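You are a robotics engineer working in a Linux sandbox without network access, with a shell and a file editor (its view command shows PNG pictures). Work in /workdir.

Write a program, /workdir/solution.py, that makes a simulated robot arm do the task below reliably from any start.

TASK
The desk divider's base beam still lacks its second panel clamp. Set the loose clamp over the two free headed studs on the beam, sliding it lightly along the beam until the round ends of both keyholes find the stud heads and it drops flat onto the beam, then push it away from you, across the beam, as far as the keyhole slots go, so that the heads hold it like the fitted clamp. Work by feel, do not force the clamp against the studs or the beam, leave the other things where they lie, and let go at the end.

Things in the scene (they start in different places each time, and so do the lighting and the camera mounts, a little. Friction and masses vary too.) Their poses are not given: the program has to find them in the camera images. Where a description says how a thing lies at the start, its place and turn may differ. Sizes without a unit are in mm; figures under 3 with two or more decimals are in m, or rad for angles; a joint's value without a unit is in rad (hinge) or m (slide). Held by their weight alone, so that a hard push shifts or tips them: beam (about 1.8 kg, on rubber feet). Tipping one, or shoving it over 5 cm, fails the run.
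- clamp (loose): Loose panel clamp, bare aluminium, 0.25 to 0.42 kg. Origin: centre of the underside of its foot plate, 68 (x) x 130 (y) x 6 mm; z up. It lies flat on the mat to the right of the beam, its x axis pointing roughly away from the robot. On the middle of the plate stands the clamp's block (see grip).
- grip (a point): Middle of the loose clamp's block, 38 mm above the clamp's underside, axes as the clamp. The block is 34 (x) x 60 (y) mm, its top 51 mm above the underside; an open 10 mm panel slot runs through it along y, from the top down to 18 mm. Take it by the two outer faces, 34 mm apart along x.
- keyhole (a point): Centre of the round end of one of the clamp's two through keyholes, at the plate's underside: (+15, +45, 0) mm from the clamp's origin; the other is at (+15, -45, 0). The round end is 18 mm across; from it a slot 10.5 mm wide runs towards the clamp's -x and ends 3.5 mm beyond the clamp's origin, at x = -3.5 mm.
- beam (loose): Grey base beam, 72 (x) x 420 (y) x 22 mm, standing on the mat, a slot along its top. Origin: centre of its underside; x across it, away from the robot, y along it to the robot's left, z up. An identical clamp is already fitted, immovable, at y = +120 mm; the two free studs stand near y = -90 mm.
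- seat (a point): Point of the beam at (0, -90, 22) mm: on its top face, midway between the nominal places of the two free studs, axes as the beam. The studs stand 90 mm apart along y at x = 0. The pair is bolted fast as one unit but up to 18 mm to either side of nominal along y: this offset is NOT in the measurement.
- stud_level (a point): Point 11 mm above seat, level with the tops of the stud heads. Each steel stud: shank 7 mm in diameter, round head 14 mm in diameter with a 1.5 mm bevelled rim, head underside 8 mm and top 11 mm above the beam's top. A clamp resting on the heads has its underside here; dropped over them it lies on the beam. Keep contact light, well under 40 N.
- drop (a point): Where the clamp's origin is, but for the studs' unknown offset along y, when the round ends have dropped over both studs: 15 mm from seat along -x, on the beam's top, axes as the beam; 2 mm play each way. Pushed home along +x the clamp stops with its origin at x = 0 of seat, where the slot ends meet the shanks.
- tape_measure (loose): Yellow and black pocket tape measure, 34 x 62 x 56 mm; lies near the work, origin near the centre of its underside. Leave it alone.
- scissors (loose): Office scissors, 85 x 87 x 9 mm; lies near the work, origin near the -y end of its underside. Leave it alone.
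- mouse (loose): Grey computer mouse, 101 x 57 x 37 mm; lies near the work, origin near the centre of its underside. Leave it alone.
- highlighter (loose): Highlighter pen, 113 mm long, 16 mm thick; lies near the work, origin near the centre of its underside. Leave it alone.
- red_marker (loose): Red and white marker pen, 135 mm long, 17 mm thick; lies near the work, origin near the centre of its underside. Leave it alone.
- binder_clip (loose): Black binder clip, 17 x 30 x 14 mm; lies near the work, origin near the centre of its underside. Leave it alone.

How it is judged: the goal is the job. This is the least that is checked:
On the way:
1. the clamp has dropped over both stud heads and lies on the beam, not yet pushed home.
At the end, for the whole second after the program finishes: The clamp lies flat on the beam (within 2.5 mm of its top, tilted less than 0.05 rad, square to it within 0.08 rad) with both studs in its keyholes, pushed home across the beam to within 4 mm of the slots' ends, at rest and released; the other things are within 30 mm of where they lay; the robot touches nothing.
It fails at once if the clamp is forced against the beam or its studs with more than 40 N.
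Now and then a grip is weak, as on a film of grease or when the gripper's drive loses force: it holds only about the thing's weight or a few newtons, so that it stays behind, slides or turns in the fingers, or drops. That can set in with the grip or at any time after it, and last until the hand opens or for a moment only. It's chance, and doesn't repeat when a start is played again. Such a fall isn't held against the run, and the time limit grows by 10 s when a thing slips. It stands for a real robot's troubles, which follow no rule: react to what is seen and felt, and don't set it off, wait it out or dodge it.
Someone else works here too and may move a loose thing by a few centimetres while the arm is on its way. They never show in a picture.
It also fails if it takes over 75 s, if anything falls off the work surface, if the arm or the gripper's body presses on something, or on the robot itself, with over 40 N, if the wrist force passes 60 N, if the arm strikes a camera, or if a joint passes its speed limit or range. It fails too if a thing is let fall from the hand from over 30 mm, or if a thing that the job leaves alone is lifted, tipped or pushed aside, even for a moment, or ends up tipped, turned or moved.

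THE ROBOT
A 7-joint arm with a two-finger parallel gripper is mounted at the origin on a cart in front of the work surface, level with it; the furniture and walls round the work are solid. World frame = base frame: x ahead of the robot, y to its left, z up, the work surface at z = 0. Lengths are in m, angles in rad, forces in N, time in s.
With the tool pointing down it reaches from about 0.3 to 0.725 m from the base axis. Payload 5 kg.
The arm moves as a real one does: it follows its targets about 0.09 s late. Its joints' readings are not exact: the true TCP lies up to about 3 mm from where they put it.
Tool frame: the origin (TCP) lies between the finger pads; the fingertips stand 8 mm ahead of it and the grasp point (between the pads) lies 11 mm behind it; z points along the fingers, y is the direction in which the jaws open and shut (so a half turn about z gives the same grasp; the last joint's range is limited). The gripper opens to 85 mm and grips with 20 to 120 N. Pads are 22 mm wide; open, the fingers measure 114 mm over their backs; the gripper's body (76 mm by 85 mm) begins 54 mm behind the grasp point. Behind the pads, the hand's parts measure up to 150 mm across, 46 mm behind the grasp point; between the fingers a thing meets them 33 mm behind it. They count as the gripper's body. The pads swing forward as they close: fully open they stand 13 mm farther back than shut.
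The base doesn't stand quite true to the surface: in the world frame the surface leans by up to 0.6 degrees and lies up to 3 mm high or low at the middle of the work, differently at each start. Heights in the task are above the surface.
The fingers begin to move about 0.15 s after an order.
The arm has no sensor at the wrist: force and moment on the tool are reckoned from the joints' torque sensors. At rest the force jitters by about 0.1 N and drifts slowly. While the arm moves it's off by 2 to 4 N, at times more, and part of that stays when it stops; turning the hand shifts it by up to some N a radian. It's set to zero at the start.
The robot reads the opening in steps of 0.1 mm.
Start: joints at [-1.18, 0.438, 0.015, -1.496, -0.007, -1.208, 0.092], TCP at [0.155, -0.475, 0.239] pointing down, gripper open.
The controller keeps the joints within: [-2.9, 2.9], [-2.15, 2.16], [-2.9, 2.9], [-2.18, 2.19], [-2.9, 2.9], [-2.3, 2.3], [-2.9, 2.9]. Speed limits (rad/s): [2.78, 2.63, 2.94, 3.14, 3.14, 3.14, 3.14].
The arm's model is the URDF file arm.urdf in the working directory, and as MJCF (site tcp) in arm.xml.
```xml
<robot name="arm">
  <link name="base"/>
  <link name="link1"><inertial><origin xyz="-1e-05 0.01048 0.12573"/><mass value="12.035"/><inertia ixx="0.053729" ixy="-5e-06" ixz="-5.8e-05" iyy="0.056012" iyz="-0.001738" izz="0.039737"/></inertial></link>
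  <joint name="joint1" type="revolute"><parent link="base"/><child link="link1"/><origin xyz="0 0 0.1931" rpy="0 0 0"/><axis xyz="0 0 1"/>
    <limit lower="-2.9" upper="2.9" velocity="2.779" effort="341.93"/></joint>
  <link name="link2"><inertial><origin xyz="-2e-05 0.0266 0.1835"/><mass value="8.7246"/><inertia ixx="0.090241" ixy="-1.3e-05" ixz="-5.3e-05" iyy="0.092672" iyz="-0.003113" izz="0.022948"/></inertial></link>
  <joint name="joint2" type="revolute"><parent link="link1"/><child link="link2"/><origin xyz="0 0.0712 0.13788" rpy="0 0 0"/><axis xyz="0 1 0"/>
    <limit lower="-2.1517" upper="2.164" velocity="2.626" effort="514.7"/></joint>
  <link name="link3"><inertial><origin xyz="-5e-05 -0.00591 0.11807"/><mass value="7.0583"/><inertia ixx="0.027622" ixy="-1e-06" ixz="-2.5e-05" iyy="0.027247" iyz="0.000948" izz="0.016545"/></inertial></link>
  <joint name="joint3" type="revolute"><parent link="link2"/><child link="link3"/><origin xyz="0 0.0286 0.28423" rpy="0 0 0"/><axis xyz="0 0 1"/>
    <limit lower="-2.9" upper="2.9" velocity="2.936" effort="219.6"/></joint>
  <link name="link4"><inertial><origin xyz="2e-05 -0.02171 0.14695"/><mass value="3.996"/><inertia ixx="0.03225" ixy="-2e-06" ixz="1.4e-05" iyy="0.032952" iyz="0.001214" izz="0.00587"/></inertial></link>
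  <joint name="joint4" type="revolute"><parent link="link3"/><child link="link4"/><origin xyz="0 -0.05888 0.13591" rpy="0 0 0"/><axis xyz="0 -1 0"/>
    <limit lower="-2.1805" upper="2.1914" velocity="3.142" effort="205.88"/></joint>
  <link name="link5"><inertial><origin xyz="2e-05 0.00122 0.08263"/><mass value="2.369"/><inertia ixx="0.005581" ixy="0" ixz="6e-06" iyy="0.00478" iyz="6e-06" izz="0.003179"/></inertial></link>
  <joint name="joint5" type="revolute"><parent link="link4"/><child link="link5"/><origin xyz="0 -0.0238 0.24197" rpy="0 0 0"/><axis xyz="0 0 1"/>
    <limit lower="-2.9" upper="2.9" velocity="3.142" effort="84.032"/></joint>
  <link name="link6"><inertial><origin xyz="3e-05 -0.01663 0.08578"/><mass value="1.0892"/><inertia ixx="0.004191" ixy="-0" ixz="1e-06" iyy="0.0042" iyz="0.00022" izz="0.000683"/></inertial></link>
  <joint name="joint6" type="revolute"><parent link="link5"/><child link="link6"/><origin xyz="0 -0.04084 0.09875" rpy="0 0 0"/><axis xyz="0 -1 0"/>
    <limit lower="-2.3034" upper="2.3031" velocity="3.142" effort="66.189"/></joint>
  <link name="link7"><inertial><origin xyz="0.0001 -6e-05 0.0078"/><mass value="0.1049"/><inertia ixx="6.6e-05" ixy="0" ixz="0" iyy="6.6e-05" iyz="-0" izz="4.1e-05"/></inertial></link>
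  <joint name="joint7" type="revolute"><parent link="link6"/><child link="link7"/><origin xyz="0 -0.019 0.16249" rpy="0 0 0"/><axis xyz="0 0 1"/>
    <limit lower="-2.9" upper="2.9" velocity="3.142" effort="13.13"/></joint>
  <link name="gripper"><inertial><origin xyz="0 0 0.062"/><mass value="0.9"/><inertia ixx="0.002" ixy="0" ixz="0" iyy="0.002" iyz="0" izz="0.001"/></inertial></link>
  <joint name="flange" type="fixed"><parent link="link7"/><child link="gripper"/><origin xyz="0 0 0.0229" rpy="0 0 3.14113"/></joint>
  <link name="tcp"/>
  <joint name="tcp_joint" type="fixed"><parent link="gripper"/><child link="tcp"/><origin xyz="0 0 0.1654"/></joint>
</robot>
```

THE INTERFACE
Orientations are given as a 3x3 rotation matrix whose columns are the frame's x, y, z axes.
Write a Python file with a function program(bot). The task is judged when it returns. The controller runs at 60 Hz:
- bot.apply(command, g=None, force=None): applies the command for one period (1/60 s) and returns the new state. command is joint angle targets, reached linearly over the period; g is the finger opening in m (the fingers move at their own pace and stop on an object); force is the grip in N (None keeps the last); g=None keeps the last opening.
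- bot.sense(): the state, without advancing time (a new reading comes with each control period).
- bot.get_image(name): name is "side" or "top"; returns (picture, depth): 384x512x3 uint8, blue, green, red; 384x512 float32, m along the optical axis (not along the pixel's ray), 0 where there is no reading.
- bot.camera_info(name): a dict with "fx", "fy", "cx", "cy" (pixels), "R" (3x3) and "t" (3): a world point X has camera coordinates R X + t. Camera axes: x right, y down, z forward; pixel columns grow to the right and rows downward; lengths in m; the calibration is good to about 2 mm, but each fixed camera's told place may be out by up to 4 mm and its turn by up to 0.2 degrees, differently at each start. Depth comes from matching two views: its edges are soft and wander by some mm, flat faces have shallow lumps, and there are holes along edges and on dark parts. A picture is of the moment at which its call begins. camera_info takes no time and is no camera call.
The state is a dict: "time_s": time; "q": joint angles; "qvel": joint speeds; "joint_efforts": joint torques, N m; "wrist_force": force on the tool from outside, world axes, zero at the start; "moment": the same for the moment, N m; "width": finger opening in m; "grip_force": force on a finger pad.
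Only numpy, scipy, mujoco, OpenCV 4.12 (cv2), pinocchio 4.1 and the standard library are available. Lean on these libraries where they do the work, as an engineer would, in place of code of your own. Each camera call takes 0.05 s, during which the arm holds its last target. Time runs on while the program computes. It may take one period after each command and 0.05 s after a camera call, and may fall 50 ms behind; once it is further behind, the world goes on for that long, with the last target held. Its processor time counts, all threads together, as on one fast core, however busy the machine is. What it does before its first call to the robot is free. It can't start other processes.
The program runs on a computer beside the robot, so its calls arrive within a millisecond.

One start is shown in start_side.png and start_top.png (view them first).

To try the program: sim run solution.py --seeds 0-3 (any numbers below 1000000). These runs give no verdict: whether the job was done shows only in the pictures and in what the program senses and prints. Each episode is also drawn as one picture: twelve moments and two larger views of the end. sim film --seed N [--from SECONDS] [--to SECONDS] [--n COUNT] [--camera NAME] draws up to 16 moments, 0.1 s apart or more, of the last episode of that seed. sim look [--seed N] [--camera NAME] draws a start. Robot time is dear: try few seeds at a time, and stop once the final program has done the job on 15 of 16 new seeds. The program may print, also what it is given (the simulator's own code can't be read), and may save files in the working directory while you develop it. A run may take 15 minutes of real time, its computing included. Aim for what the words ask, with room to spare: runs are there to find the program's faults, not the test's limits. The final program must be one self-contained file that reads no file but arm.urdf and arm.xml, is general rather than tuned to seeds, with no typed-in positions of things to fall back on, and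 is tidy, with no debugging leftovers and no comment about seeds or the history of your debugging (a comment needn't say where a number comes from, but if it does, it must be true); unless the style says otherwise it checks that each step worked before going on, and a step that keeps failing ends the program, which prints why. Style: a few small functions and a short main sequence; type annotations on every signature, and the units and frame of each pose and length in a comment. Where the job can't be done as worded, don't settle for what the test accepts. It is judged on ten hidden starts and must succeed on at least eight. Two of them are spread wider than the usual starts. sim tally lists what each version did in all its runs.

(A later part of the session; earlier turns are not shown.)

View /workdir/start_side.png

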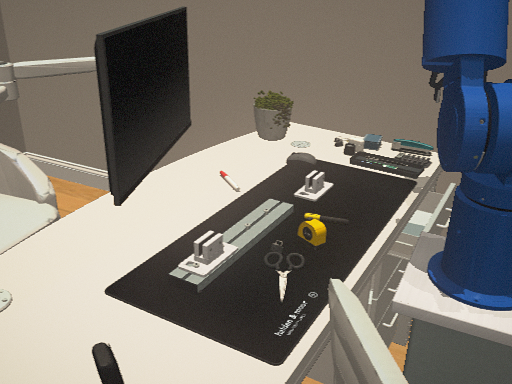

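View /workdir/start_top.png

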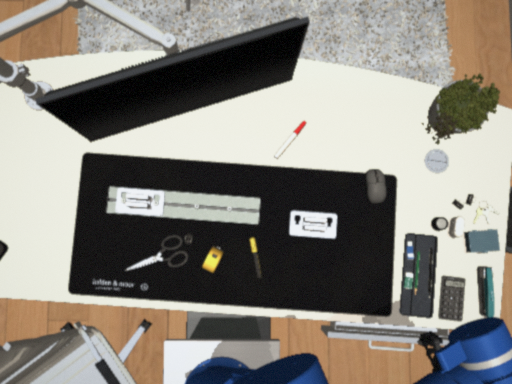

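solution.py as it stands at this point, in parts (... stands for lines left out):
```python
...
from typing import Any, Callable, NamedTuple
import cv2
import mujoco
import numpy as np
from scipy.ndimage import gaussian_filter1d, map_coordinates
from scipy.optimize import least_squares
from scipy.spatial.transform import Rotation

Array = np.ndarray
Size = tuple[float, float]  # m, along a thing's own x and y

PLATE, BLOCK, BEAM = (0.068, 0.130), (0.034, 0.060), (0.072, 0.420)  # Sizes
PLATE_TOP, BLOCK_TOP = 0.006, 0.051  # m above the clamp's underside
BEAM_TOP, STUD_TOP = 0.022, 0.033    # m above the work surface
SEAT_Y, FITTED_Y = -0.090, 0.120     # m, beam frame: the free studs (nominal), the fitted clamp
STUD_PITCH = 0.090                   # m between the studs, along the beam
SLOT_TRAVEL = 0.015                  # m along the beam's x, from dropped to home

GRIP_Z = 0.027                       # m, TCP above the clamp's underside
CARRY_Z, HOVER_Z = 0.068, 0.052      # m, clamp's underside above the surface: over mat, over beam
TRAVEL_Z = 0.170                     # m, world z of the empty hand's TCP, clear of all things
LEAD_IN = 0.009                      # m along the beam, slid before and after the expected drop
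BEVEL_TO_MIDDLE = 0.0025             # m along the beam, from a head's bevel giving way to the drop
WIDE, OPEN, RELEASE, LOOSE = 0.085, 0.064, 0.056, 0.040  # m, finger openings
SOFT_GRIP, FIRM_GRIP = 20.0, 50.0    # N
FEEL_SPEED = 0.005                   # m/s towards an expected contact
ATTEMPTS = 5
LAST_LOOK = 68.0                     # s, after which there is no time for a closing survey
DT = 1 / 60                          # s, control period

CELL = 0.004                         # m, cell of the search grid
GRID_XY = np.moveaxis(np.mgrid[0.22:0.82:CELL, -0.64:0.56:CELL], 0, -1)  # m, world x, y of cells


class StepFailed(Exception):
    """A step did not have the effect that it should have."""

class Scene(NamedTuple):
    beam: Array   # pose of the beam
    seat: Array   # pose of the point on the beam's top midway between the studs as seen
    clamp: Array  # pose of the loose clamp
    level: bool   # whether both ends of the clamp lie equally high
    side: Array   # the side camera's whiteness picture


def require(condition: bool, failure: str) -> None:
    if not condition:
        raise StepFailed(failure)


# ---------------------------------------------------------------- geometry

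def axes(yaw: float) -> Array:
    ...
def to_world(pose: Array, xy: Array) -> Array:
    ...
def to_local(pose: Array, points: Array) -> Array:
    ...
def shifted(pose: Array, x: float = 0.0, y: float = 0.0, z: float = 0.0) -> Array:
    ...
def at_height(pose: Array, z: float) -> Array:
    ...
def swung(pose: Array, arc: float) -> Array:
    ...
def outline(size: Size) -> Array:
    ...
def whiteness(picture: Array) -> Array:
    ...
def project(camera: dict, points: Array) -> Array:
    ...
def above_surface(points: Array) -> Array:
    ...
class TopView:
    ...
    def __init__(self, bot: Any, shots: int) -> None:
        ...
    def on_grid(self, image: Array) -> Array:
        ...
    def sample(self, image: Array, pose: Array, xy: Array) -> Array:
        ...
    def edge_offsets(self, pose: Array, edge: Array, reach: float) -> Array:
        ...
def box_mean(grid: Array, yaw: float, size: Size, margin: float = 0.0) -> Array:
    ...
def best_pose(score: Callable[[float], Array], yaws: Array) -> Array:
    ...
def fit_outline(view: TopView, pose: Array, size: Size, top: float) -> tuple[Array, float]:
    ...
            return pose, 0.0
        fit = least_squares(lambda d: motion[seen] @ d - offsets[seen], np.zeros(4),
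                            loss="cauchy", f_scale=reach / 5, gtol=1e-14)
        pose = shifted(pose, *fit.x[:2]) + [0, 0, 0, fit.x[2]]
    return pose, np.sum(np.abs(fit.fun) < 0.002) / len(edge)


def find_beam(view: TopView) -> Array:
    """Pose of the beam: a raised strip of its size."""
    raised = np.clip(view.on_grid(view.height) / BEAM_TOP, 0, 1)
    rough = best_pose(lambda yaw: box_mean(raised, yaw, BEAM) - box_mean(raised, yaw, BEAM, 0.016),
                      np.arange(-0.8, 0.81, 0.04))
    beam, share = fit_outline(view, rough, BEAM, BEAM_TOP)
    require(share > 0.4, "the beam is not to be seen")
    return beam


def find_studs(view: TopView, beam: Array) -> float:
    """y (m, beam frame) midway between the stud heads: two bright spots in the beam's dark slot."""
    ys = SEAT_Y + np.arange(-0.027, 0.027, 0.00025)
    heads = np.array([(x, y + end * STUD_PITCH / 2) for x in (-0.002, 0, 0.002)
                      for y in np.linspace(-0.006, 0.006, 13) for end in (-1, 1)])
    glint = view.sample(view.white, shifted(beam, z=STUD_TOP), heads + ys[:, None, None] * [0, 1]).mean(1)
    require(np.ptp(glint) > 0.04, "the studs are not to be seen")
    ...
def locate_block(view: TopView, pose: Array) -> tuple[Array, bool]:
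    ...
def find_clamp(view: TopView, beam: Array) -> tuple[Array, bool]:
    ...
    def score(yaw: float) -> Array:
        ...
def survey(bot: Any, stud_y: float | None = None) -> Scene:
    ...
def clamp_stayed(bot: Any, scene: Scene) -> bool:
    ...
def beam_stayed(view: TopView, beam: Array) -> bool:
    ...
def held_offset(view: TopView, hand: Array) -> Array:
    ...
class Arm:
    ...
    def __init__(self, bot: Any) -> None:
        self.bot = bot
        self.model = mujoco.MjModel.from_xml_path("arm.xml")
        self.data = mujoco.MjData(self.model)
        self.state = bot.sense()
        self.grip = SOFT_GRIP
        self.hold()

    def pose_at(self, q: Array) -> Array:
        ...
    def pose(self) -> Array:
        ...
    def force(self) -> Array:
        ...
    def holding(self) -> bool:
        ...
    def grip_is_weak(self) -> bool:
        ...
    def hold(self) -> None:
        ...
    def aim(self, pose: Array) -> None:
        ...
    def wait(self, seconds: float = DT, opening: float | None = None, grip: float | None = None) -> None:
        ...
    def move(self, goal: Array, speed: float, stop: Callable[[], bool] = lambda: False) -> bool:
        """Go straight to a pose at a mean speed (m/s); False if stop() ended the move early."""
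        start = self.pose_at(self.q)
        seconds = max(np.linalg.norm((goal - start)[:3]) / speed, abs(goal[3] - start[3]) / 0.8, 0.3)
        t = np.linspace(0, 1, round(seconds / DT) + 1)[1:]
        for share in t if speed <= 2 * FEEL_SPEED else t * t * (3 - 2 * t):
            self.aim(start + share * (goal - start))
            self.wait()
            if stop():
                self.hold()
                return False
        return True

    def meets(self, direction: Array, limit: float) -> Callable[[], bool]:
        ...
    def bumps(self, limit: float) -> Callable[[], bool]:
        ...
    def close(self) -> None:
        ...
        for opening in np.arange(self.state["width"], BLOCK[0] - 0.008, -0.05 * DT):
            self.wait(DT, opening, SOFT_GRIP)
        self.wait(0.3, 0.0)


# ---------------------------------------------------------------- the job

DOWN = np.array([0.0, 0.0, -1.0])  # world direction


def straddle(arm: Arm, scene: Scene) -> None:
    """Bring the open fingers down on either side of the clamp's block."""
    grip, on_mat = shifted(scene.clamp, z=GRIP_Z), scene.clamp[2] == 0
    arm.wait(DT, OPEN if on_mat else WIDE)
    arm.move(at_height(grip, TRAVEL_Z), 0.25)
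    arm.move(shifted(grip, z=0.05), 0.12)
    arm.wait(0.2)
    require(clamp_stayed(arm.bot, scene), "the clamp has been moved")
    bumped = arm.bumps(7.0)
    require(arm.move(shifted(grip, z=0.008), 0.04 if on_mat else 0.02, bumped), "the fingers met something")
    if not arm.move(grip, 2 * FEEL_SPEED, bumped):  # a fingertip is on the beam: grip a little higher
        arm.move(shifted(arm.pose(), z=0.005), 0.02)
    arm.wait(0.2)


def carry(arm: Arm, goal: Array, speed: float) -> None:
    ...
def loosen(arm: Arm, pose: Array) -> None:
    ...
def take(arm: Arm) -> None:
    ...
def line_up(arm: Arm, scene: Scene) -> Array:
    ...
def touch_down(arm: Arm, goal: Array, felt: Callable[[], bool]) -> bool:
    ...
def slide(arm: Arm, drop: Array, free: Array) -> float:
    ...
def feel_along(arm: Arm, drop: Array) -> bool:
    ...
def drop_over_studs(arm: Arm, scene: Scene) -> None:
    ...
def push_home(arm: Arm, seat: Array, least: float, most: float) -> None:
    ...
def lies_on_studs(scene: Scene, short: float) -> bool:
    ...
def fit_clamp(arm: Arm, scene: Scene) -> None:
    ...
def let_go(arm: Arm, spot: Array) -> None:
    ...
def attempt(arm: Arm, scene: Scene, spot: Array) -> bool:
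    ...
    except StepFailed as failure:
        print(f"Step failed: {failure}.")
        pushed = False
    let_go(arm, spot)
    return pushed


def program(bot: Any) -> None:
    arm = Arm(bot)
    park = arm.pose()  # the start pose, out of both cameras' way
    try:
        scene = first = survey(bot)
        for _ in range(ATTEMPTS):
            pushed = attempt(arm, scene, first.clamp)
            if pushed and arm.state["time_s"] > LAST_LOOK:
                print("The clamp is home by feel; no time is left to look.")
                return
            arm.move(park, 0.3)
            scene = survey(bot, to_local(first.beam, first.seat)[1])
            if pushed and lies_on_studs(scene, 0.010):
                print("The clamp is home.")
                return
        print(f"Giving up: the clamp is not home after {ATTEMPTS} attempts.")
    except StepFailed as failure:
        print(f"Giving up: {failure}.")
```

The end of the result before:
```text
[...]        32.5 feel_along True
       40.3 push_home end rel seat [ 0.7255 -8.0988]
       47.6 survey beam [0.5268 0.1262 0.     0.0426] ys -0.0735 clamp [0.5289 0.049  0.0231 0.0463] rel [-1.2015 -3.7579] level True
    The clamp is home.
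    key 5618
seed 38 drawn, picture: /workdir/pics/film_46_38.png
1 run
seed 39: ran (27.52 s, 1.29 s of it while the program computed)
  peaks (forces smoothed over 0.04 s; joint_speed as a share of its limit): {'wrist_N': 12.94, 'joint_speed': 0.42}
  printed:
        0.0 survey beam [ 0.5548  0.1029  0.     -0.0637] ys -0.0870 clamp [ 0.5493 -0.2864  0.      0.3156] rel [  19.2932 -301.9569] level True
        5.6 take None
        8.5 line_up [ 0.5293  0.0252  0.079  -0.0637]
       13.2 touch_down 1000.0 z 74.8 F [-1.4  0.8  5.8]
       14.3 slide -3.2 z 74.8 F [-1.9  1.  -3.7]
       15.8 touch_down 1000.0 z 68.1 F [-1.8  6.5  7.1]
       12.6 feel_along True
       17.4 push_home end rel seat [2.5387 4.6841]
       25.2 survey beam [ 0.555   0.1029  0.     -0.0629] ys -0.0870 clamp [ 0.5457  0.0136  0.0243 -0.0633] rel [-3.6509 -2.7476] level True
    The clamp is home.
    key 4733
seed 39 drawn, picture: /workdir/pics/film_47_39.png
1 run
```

```bash
cd /workdir; python3 - <<'E'
s=open('solution.py').read()
def rep(a,b):
    global s
    assert s.count(a)==1,(a,s.count(a)); s=s.replace(a,b)
def block(a,b,new):
    global s
    i=s.index(a); j=s.index(b,i) if b else len(s); s=s[:i]+new+s[j:]
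block("def find_beam(","    require(share > 0.4",'''def find_beam(view: TopView) -> Array:
    """Pose of the beam: a raised strip of its size with the fitted clamp's block on it."""
    height = view.on_grid(view.height)
    raised, tall = np.clip(height / BEAM_TOP, 0, 1), np.clip(height / BEAM_TOP - 1, 0, 2)

    def score(yaw: float) -> Array:
        to_fitted = np.rint(FITTED_Y * axes(yaw)[1] / CELL).astype(int)  # cells
        block = np.roll(box_mean(tall, yaw, BLOCK), -to_fitted, axis=(0, 1))
        return box_mean(raised, yaw, BEAM) - box_mean(raised, yaw, BEAM, 0.016) + 0.15 * block

    beam, share = fit_outline(view, best_pose(score, np.arange(-0.8, 0.81, 0.04)), BEAM, BEAM_TOP)
''')
rep("PLATE_TOP, BLOCK_TOP = 0.006, 0.051  # m above","PLATE_TOP = 0.006                    # m above")
rep("PLATE, BLOCK, BEAM = (0.068, 0.130), (0.034, 0.060), (0.072, 0.420)  # Sizes","PLATE, BLOCK, BEAM = (0.068, 0.130), (0.034, 0.060), (0.072, 0.420)  # m, own x and y")
rep("""DT = 1 / 60                          # s, control period
""","""DT = 1 / 60                          # s, control period
DOWN = np.array([0.0, 0.0, -1.0])    # world direction
""")
rep("""DOWN = np.array([0.0, 0.0, -1.0])  # world direction


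def straddle""","def straddle")
rep("        self.grip = SOFT_GRIP\n","        self.grip = SOFT_GRIP  # N, as last ordered\n")
rep("def require(condition: bool, failure: str) -> None:\n",'def require(condition: bool, failure: str) -> None:\n    """End the present step, for the reason given, unless the condition holds."""\n')
rep("def program(bot: Any) -> None:\n",'def program(bot: Any) -> None:\n    """Survey, fit the clamp and survey again, until it is both felt and seen to be home."""\n')
rep('''        """Go straight to a pose at a mean speed (m/s); False if stop() ended the move early."""''','''        """Go straight to a pose at a mean speed (m/s); False if stop() ended the move early.

        Feeling speeds are kept constant; faster moves start and end smoothly.
        """''')
open('solution.py','w').write(s)
E
cat > t5.py <<'E'
exec(open('t4.py').read().split('def frac')[0])
for f in sorted(glob.glob('data/r*')):
    d=pickle.load(open(f,'rb')); I=d['img']; out=[]
    for i,(t,n,im,q) in enumerate(I):
        if n=='side' and abs(q[0]+1.18)<.15: out.append(find_beam(TopView(B([x[2] for x in I[i+1:i+5]],d),4)))
    print(f[5:10],np.ptp(out,axis=0)[[0,1,3]]*1e3,end=' | ')
E
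python3 t5.py; echo; sim run solution.py --seeds 1000-1007
```

```text
r4701 [0.2 0.  0.8] | r4704 [0.3 0.  1.8] | r4733 [0.1 0.  0.8] | r4788 [0.1 0.1 0.3] | r4895 [0.2 0.  0.8] | r5046 [0.3 0.  0.7] | r5267 [0.2 0.  0.9] | r5332 [0.4 0.1 1.8] | r5538 [0.2 0.  1.2] | r5615 [0.2 0.  0.8] | r5618 [0.2 0.  1.9] | r5630 [0.3 0.  1.2] | r5705 [0.3 0.  0.2] | r5794 [0.1 0.  1. ] | r6075 [0.2 0.1 0.1] | r6612 [0.2 0.1 0.8] | r6616 [0.3 0.  1.2] | r6664 [0.3 0.2 1.4] | r6816 [0.1 0.  0.7] | r6965 [0.2 0.  0.2] | r6974 [0.5 0.1 1.1] | r7091 [0.3 1.1 4. ] | r7326 [0.4 0.1 2. ] | r7337 [ 5.3  0.9 17.2] | r7837 [0.3 0.  1.3] | r8362 [0.2 0.  1. ] | r8420 [0.3 0.  1.1] | r8607 [0.2 0.1 0.7] | r9807 [0.4 0.  1.3] | 
seed 1000: ran (36.03 s, 2.17 s of it while the program computed)
  peaks (forces smoothed over 0.04 s; joint_speed as a share of its limit): {'wrist_N': 16.85, 'joint_speed': 0.42}; upsets: ['clamp was moved 30 mm at 2.0 s']
  printed:
    Step failed: the clamp has been moved.
    The clamp is home.
seed 1001: ran (36.95 s, 2.25 s of it while the program computed)
  peaks (forces smoothed over 0.04 s; joint_speed as a share of its limit): {'wrist_N': 16.94, 'joint_speed': 0.46}; upsets: ['clamp was moved 31 mm at 2.4 s']
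  printed:
    Step failed: the clamp has been moved.
    The clamp is home.
seed 1002: ran (31.1 s, 1.55 s of it while the program computed)
  peaks (forces smoothed over 0.04 s; joint_speed as a share of its limit): {'wrist_N': 14.5, 'joint_speed': 0.42}
  printed:
    The clamp is home.
seed 1003: ran (35.76 s, 2.26 s of it while the program computed)
  peaks (forces smoothed over 0.04 s; joint_speed as a share of its limit): {'wrist_N': 17.65, 'joint_speed': 0.45}; upsets: ['clamp was moved 34 mm at 1.6 s']
  printed:
    Step failed: the clamp has been moved.
    The clamp is home.
seed 1004: ran (37.56 s, 2.24 s of it while the program computed)
  peaks (forces smoothed over 0.04 s; joint_speed as a share of its limit): {'wrist_N': 12.81, 'joint_speed': 0.41}; upsets: ['clamp was moved 32 mm at 2.3 s']
  printed:
    Step failed: the clamp has been moved.
    The clamp is home.
seed 1005: ran (30.11 s, 1.52 s of it while the program computed)
  peaks (forces smoothed over 0.04 s; joint_speed as a share of its limit): {'wrist_N': 14.47, 'joint_speed': 0.44}
  printed:
    The clamp is home.
seed 1006: ran (34.54 s, 2.46 s of it while the program computed)
  peaks (forces smoothed over 0.04 s; joint_speed as a share of its limit): {'wrist_N': 14.41, 'joint_speed': 0.44}; upsets: ['clamp was moved 27 mm at 1.7 s']
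  printed:
    Step failed: the clamp has been moved.
    The clamp is home.
seed 1007: ran (35.78 s, 2.23 s of it while the program computed)
  peaks (forces smoothed over 0.04 s; joint_speed as a share of its limit): {'wrist_N': 17.7, 'joint_speed': 0.44}; upsets: ['clamp was moved 19 mm at 1.7 s']
  printed:
    Step failed: the clamp has been moved.
    The clamp is home.
seed 1000 drawn, picture: /workdir/pics/film_55_1000.png
seed 1001 drawn, picture: /workdir/pics/film_55_1001.png
seed 1002 drawn, picture: /workdir/pics/film_55_1002.png
seed 1003 drawn, picture: /workdir/pics/film_55_1003.png
seed 1004 drawn, picture: /workdir/pics/film_55_1004.png
seed 1005 drawn, picture: /workdir/pics/film_55_1005.png
seed 1006 drawn, picture: /workdir/pics/film_55_1006.png
seed 1007 drawn, picture: /workdir/pics/film_55_1007.png
8 run
```

```bash
cd /workdir; sim run solution.py --seeds 1008-1015 | grep -v drawn; python3 - <<'E'
import cv2,glob,numpy as np
T=[]
for s in range(1000,1016):
    im=cv2.imread(glob.glob(f'pics/film_*_{s}.png')[-1]); a=im[675:,:600][150:340,70:400]; b=im[675:,600:][190:380,140:400]
    t=np.hstack([a,b]); t=cv2.resize(t,None,fx=1.65,fy=1.65,interpolation=cv2.INTER_CUBIC); cv2.putText(t,str(s),(5,20),0,.7,(0,0,255),2); T.append(t)
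for k,n in((0,'a'),(8,'b')): cv2.imwrite(n+'.png',np.vstack([np.hstack(T[i:i+2]) for i in range(k,k+8,2)]))
E
sim tally | tail -8
```

View /workdir/a.png

View /workdir/b.png

```text
seed 1008: ran (36.38 s, 2.11 s of it while the program computed)
  peaks (forces smoothed over 0.04 s; joint_speed as a share of its limit): {'wrist_N': 11.66, 'joint_speed': 0.53}; upsets: ['clamp was moved 19 mm at 1.7 s']
  printed:
    Step failed: the clamp has been moved.
    The clamp is home.
seed 1009: ran (36.63 s, 2.48 s of it while the program computed)
  peaks (forces smoothed over 0.04 s; joint_speed as a share of its limit): {'wrist_N': 17.03, 'joint_speed': 0.43}; upsets: ['clamp was moved 32 mm at 2.2 s']
  printed:
    Step failed: the clamp has been moved.
    The clamp is home.
seed 1010: ran (31.05 s, 1.5 s of it while the program computed)
  peaks (forces smoothed over 0.04 s; joint_speed as a share of its limit): {'wrist_N': 14.69, 'joint_speed': 0.4}
  printed:
    The clamp is home.
seed 1011: ran (36.84 s, 2.34 s of it while the program computed)
  peaks (forces smoothed over 0.04 s; joint_speed as a share of its limit): {'wrist_N': 17.45, 'joint_speed': 0.43}; upsets: ['clamp was moved 32 mm at 2.2 s']
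  printed:
    Step failed: the clamp has been moved.
    The clamp is home.
seed 1012: ran (31.81 s, 1.94 s of it while the program computed)
  peaks (forces smoothed over 0.04 s; joint_speed as a share of its limit): {'wrist_N': 14.48, 'joint_speed': 0.42}
  printed:
    The clamp is home.
seed 1013: ran (37.13 s, 2.81 s of it while the program computed)
  peaks (forces smoothed over 0.04 s; joint_speed as a share of its limit): {'wrist_N': 10.99, 'joint_speed': 0.41}; upsets: ['clamp was moved 30 mm at 1.9 s']
  printed:
    Step failed: the clamp has been moved.
    The clamp is home.
seed 1014: ran (30.93 s, 1.52 s of it while the program computed)
  peaks (forces smoothed over 0.04 s; joint_speed as a share of its limit): {'wrist_N': 14.82, 'joint_speed': 0.43}
  printed:
    The clamp is home.
seed 1015: ran (36.01 s, 2.74 s of it while the program computed)
  peaks (forces smoothed over 0.04 s; joint_speed as a share of its limit): {'wrist_N': 17.13, 'joint_speed': 0.38}; upsets: ['clamp was moved 29 mm at 2.5 s']
  printed:
    Step failed: the clamp has been moved.
    The clamp is home.
8 run
version 21, dev_31.py: 1 runs, on seeds 31; peak wrist force 13 N, highest fall 6 mm, largest shift of a thing to be left alone 0 mm
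version 22, dev_35.py: 1 runs, on seeds 35; peak wrist force 52 N, highest fall 18 mm, largest shift of a thing to be left alone 0 mm
version 23, dev_36.py: 1 runs, on seeds 36; peak wrist force 16 N, highest fall 10 mm, largest shift of a thing to be left alone 44 mm
version 24, dev_35.py: 1 runs, on seeds 35; peak wrist force 15 N, highest fall 16 mm, largest shift of a thing to be left alone 0 mm
version 25, dev_37.py: 1 runs, on seeds 37; peak wrist force 10 N, highest fall 23 mm, largest shift of a thing to be left alone 0 mm
version 26, dev_38.py: 1 runs, on seeds 38; peak wrist force 15 N, highest fall 13 mm, largest shift of a thing to be left alone 0 mm
version 27, dev_39.py: 1 runs, on seeds 39; peak wrist force 13 N, highest fall 8 mm, largest shift of a thing to be left alone 0 mm
version 28, solution.py as it stands: 16 runs, on seeds 1000-1015; peak wrist force 18 N, highest fall 0 mm, largest shift of a thing to be left alone 0 mm
```

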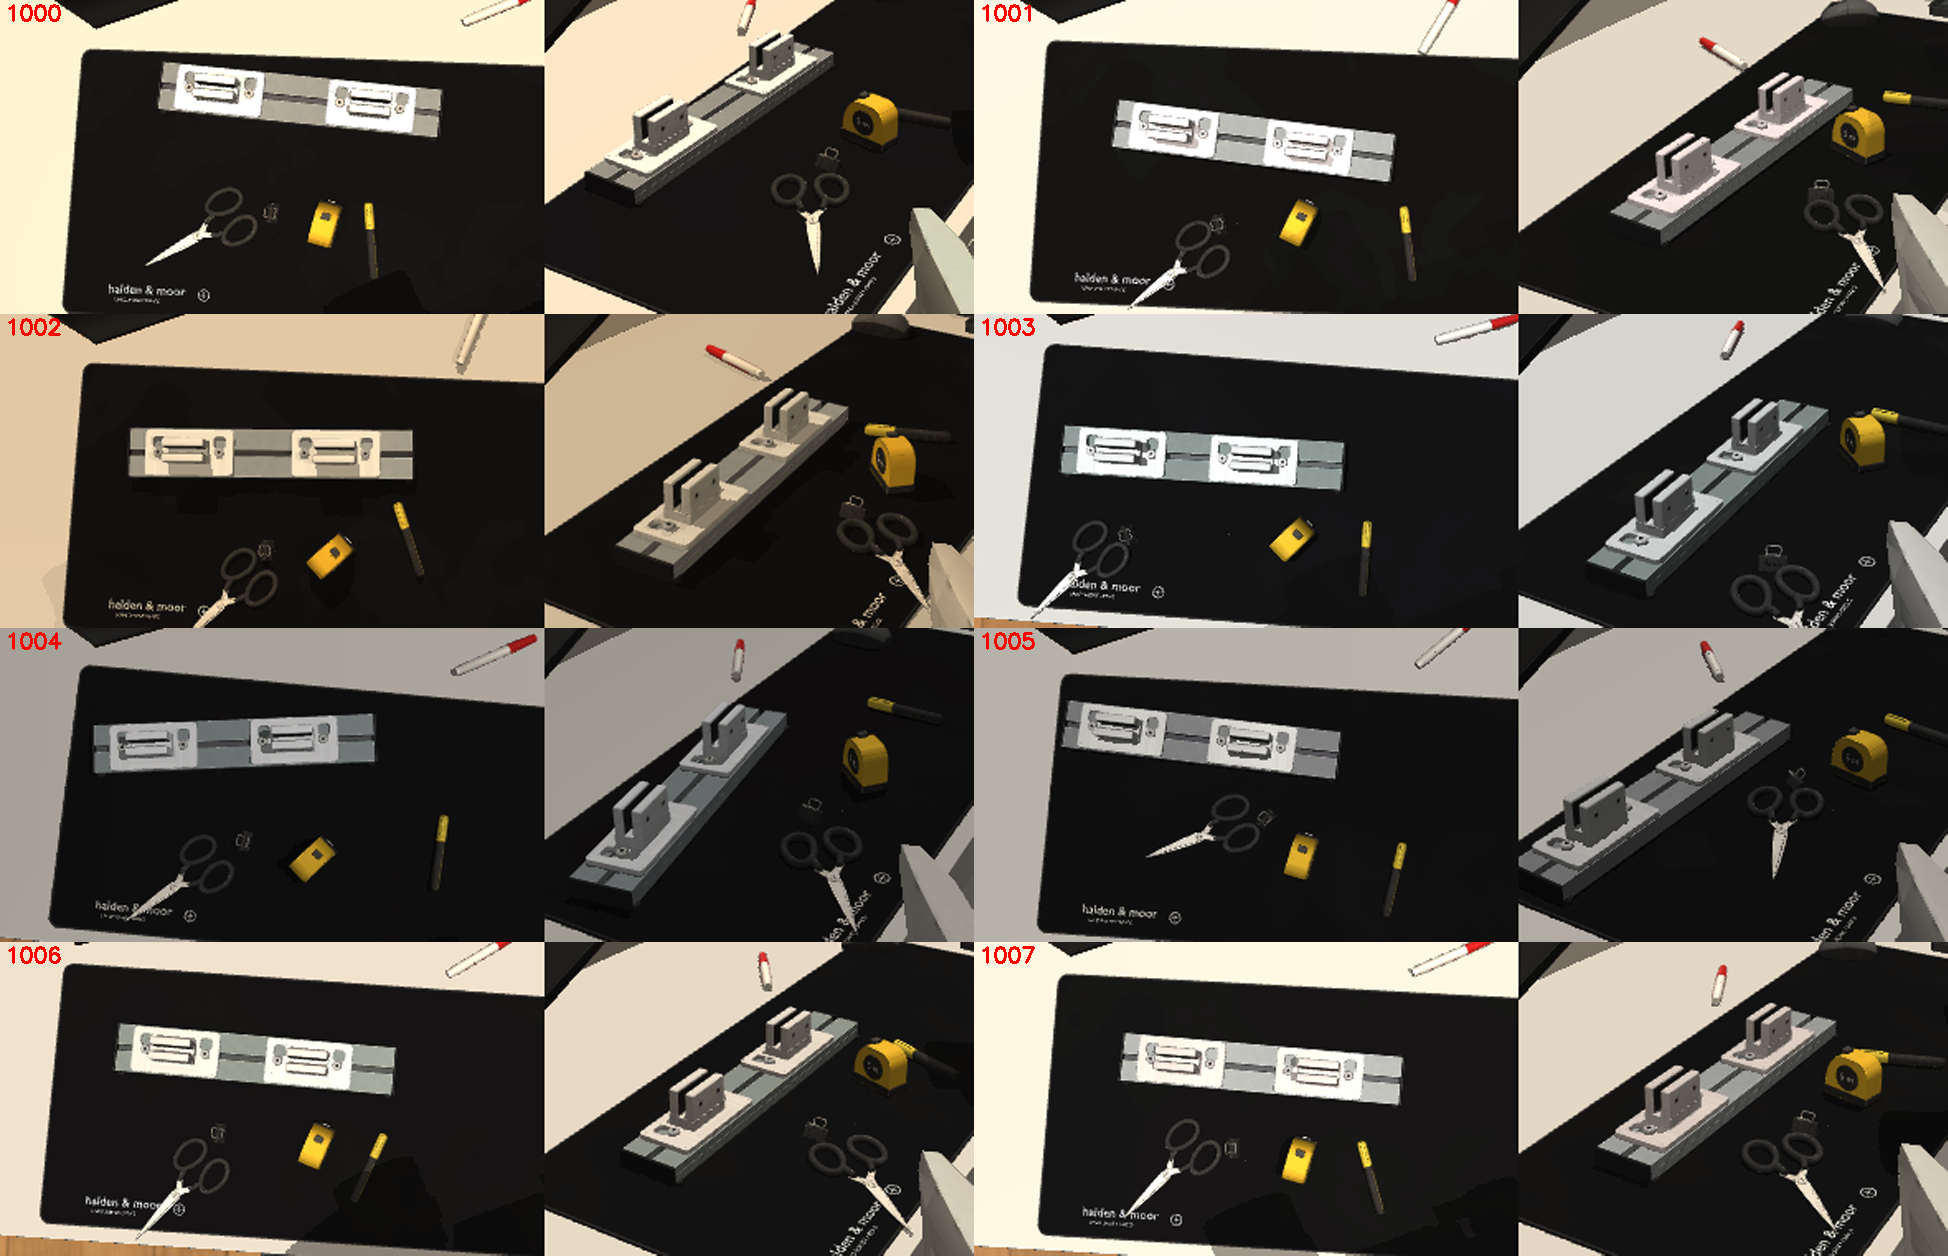

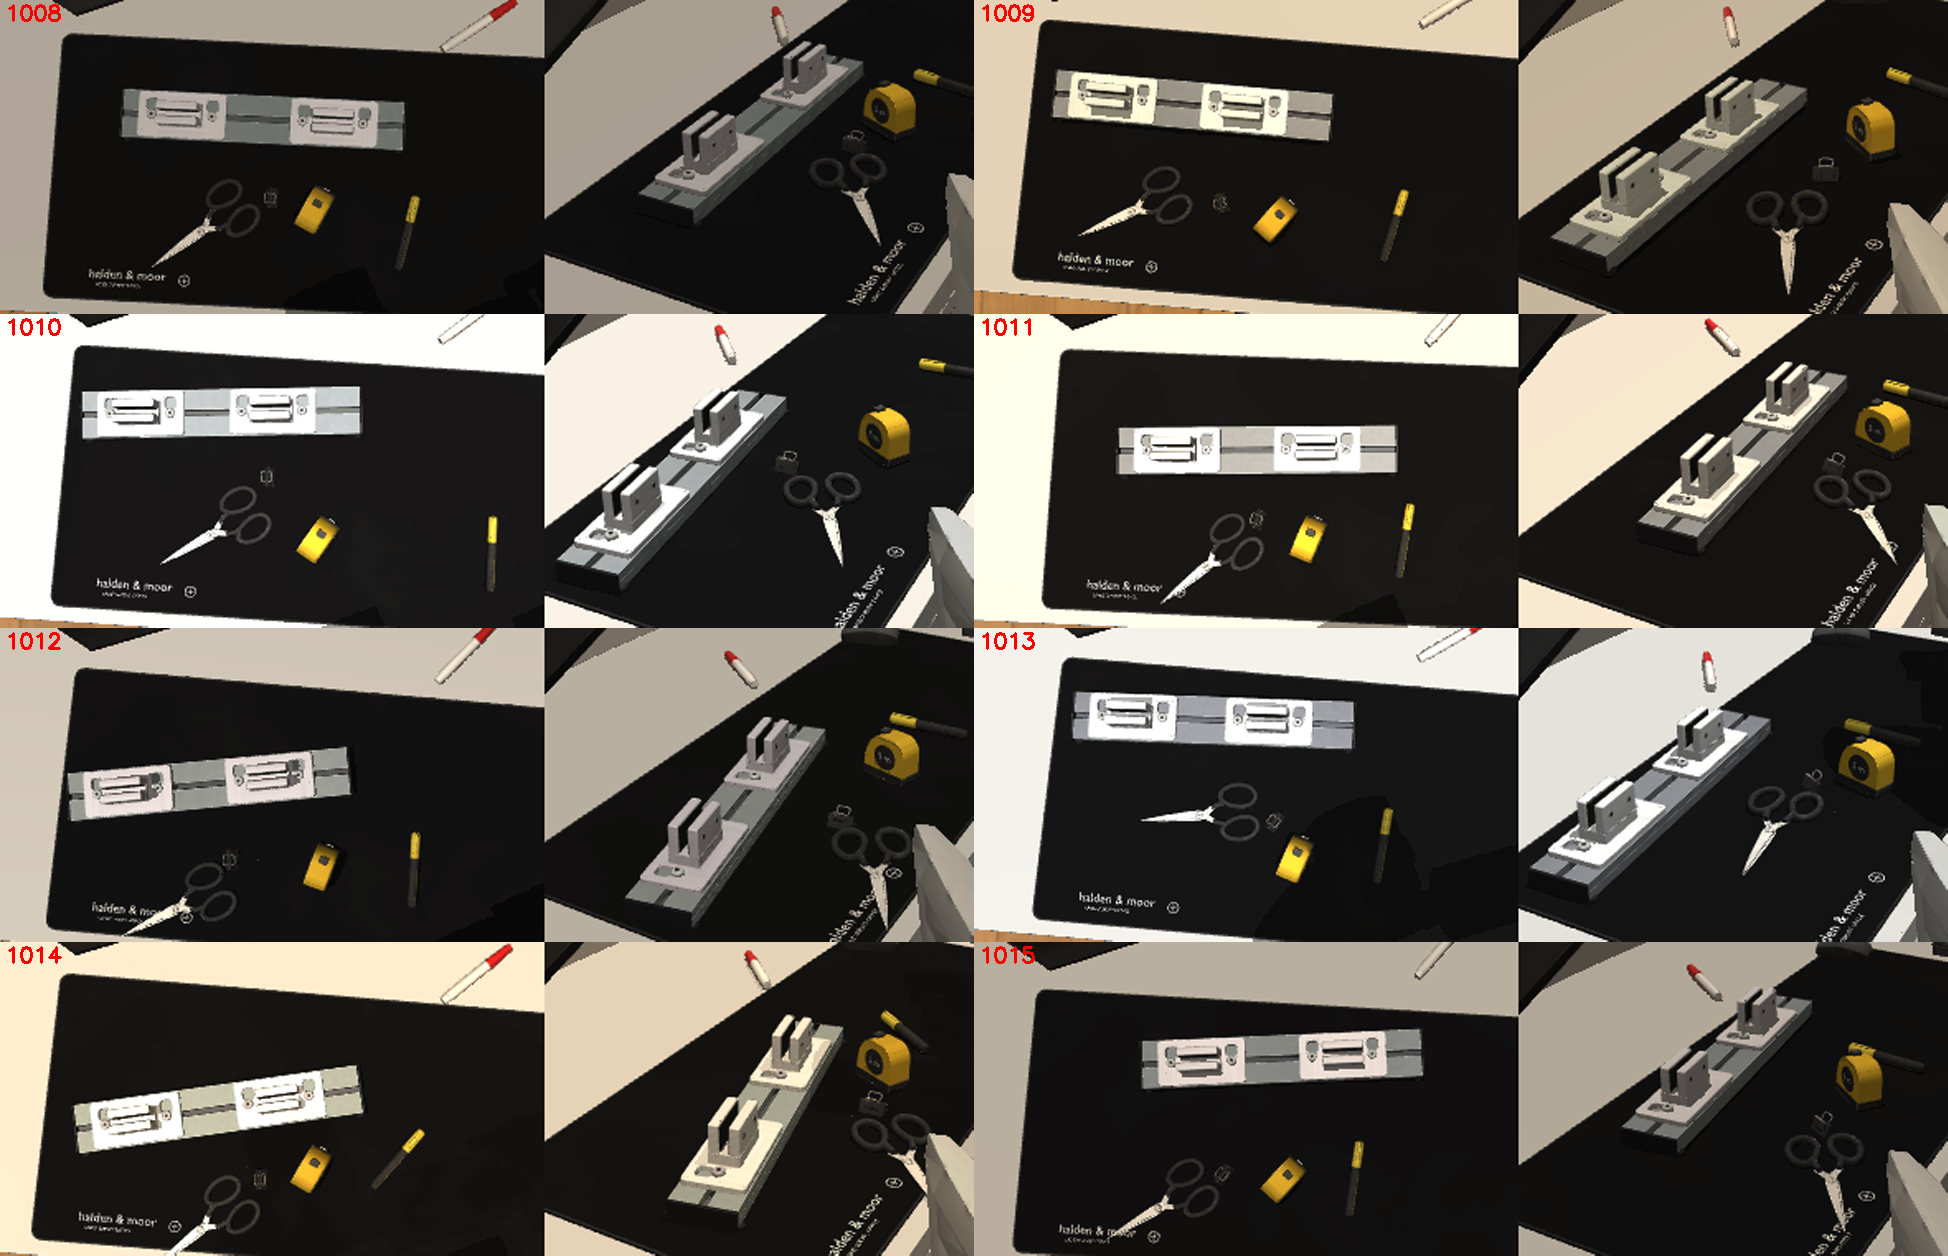

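```bash
cd /workdir; sim tally; mkdir -p /tmp/dev; mv cap.py core.py dev*.py e1.py e2.py mkdev.py plot.py t[1-5].py v*.py out_*.txt a.png b.png c.png p0.png p1.png data /tmp/dev/; rm -rf __pycache__; ls
```

```text
versions 1-16: 36 runs
version 17, dev_30.py: 1 runs, on seeds 30; peak wrist force 15 N, highest fall 24 mm, largest shift of a thing to be left alone 35 mm
version 18, dev_31.py: 1 runs, on seeds 31; peak wrist force 15 N, highest fall 12 mm, largest shift of a thing to be left alone 0 mm
version 19, dev_32.py: 1 runs, on seeds 32; peak wrist force 15 N, highest fall 3 mm, largest shift of a thing to be left alone 0 mm
version 20, dev_33.py: 1 runs, on seeds 33; peak wrist force 12 N, highest fall 0 mm, largest shift of a thing to be left alone 0 mm
version 21, dev_31.py: 1 runs, on seeds 31; peak wrist force 13 N, highest fall 6 mm, largest shift of a thing to be left alone 0 mm
version 22, dev_35.py: 1 runs, on seeds 35; peak wrist force 52 N, highest fall 18 mm, largest shift of a thing to be left alone 0 mm
version 23, dev_36.py: 1 runs, on seeds 36; peak wrist force 16 N, highest fall 10 mm, largest shift of a thing to be left alone 44 mm
version 24, dev_35.py: 1 runs, on seeds 35; peak wrist force 15 N, highest fall 16 mm, largest shift of a thing to be left alone 0 mm
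version 25, dev_37.py: 1 runs, on seeds 37; peak wrist force 10 N, highest fall 23 mm, largest shift of a thing to be left alone 0 mm
version 26, dev_38.py: 1 runs, on seeds 38; peak wrist force 15 N, highest fall 13 mm, largest shift of a thing to be left alone 0 mm
version 27, dev_39.py: 1 runs, on seeds 39; peak wrist force 13 N, highest fall 8 mm, largest shift of a thing to be left alone 0 mm
version 28, solution.py as it stands: 16 runs, on seeds 1000-1015; peak wrist force 18 N, highest fall 0 mm, largest shift of a thing to be left alone 0 mm
arm.urdf
arm.xml
pics
solution.py
start_side.png
start_top.png
```

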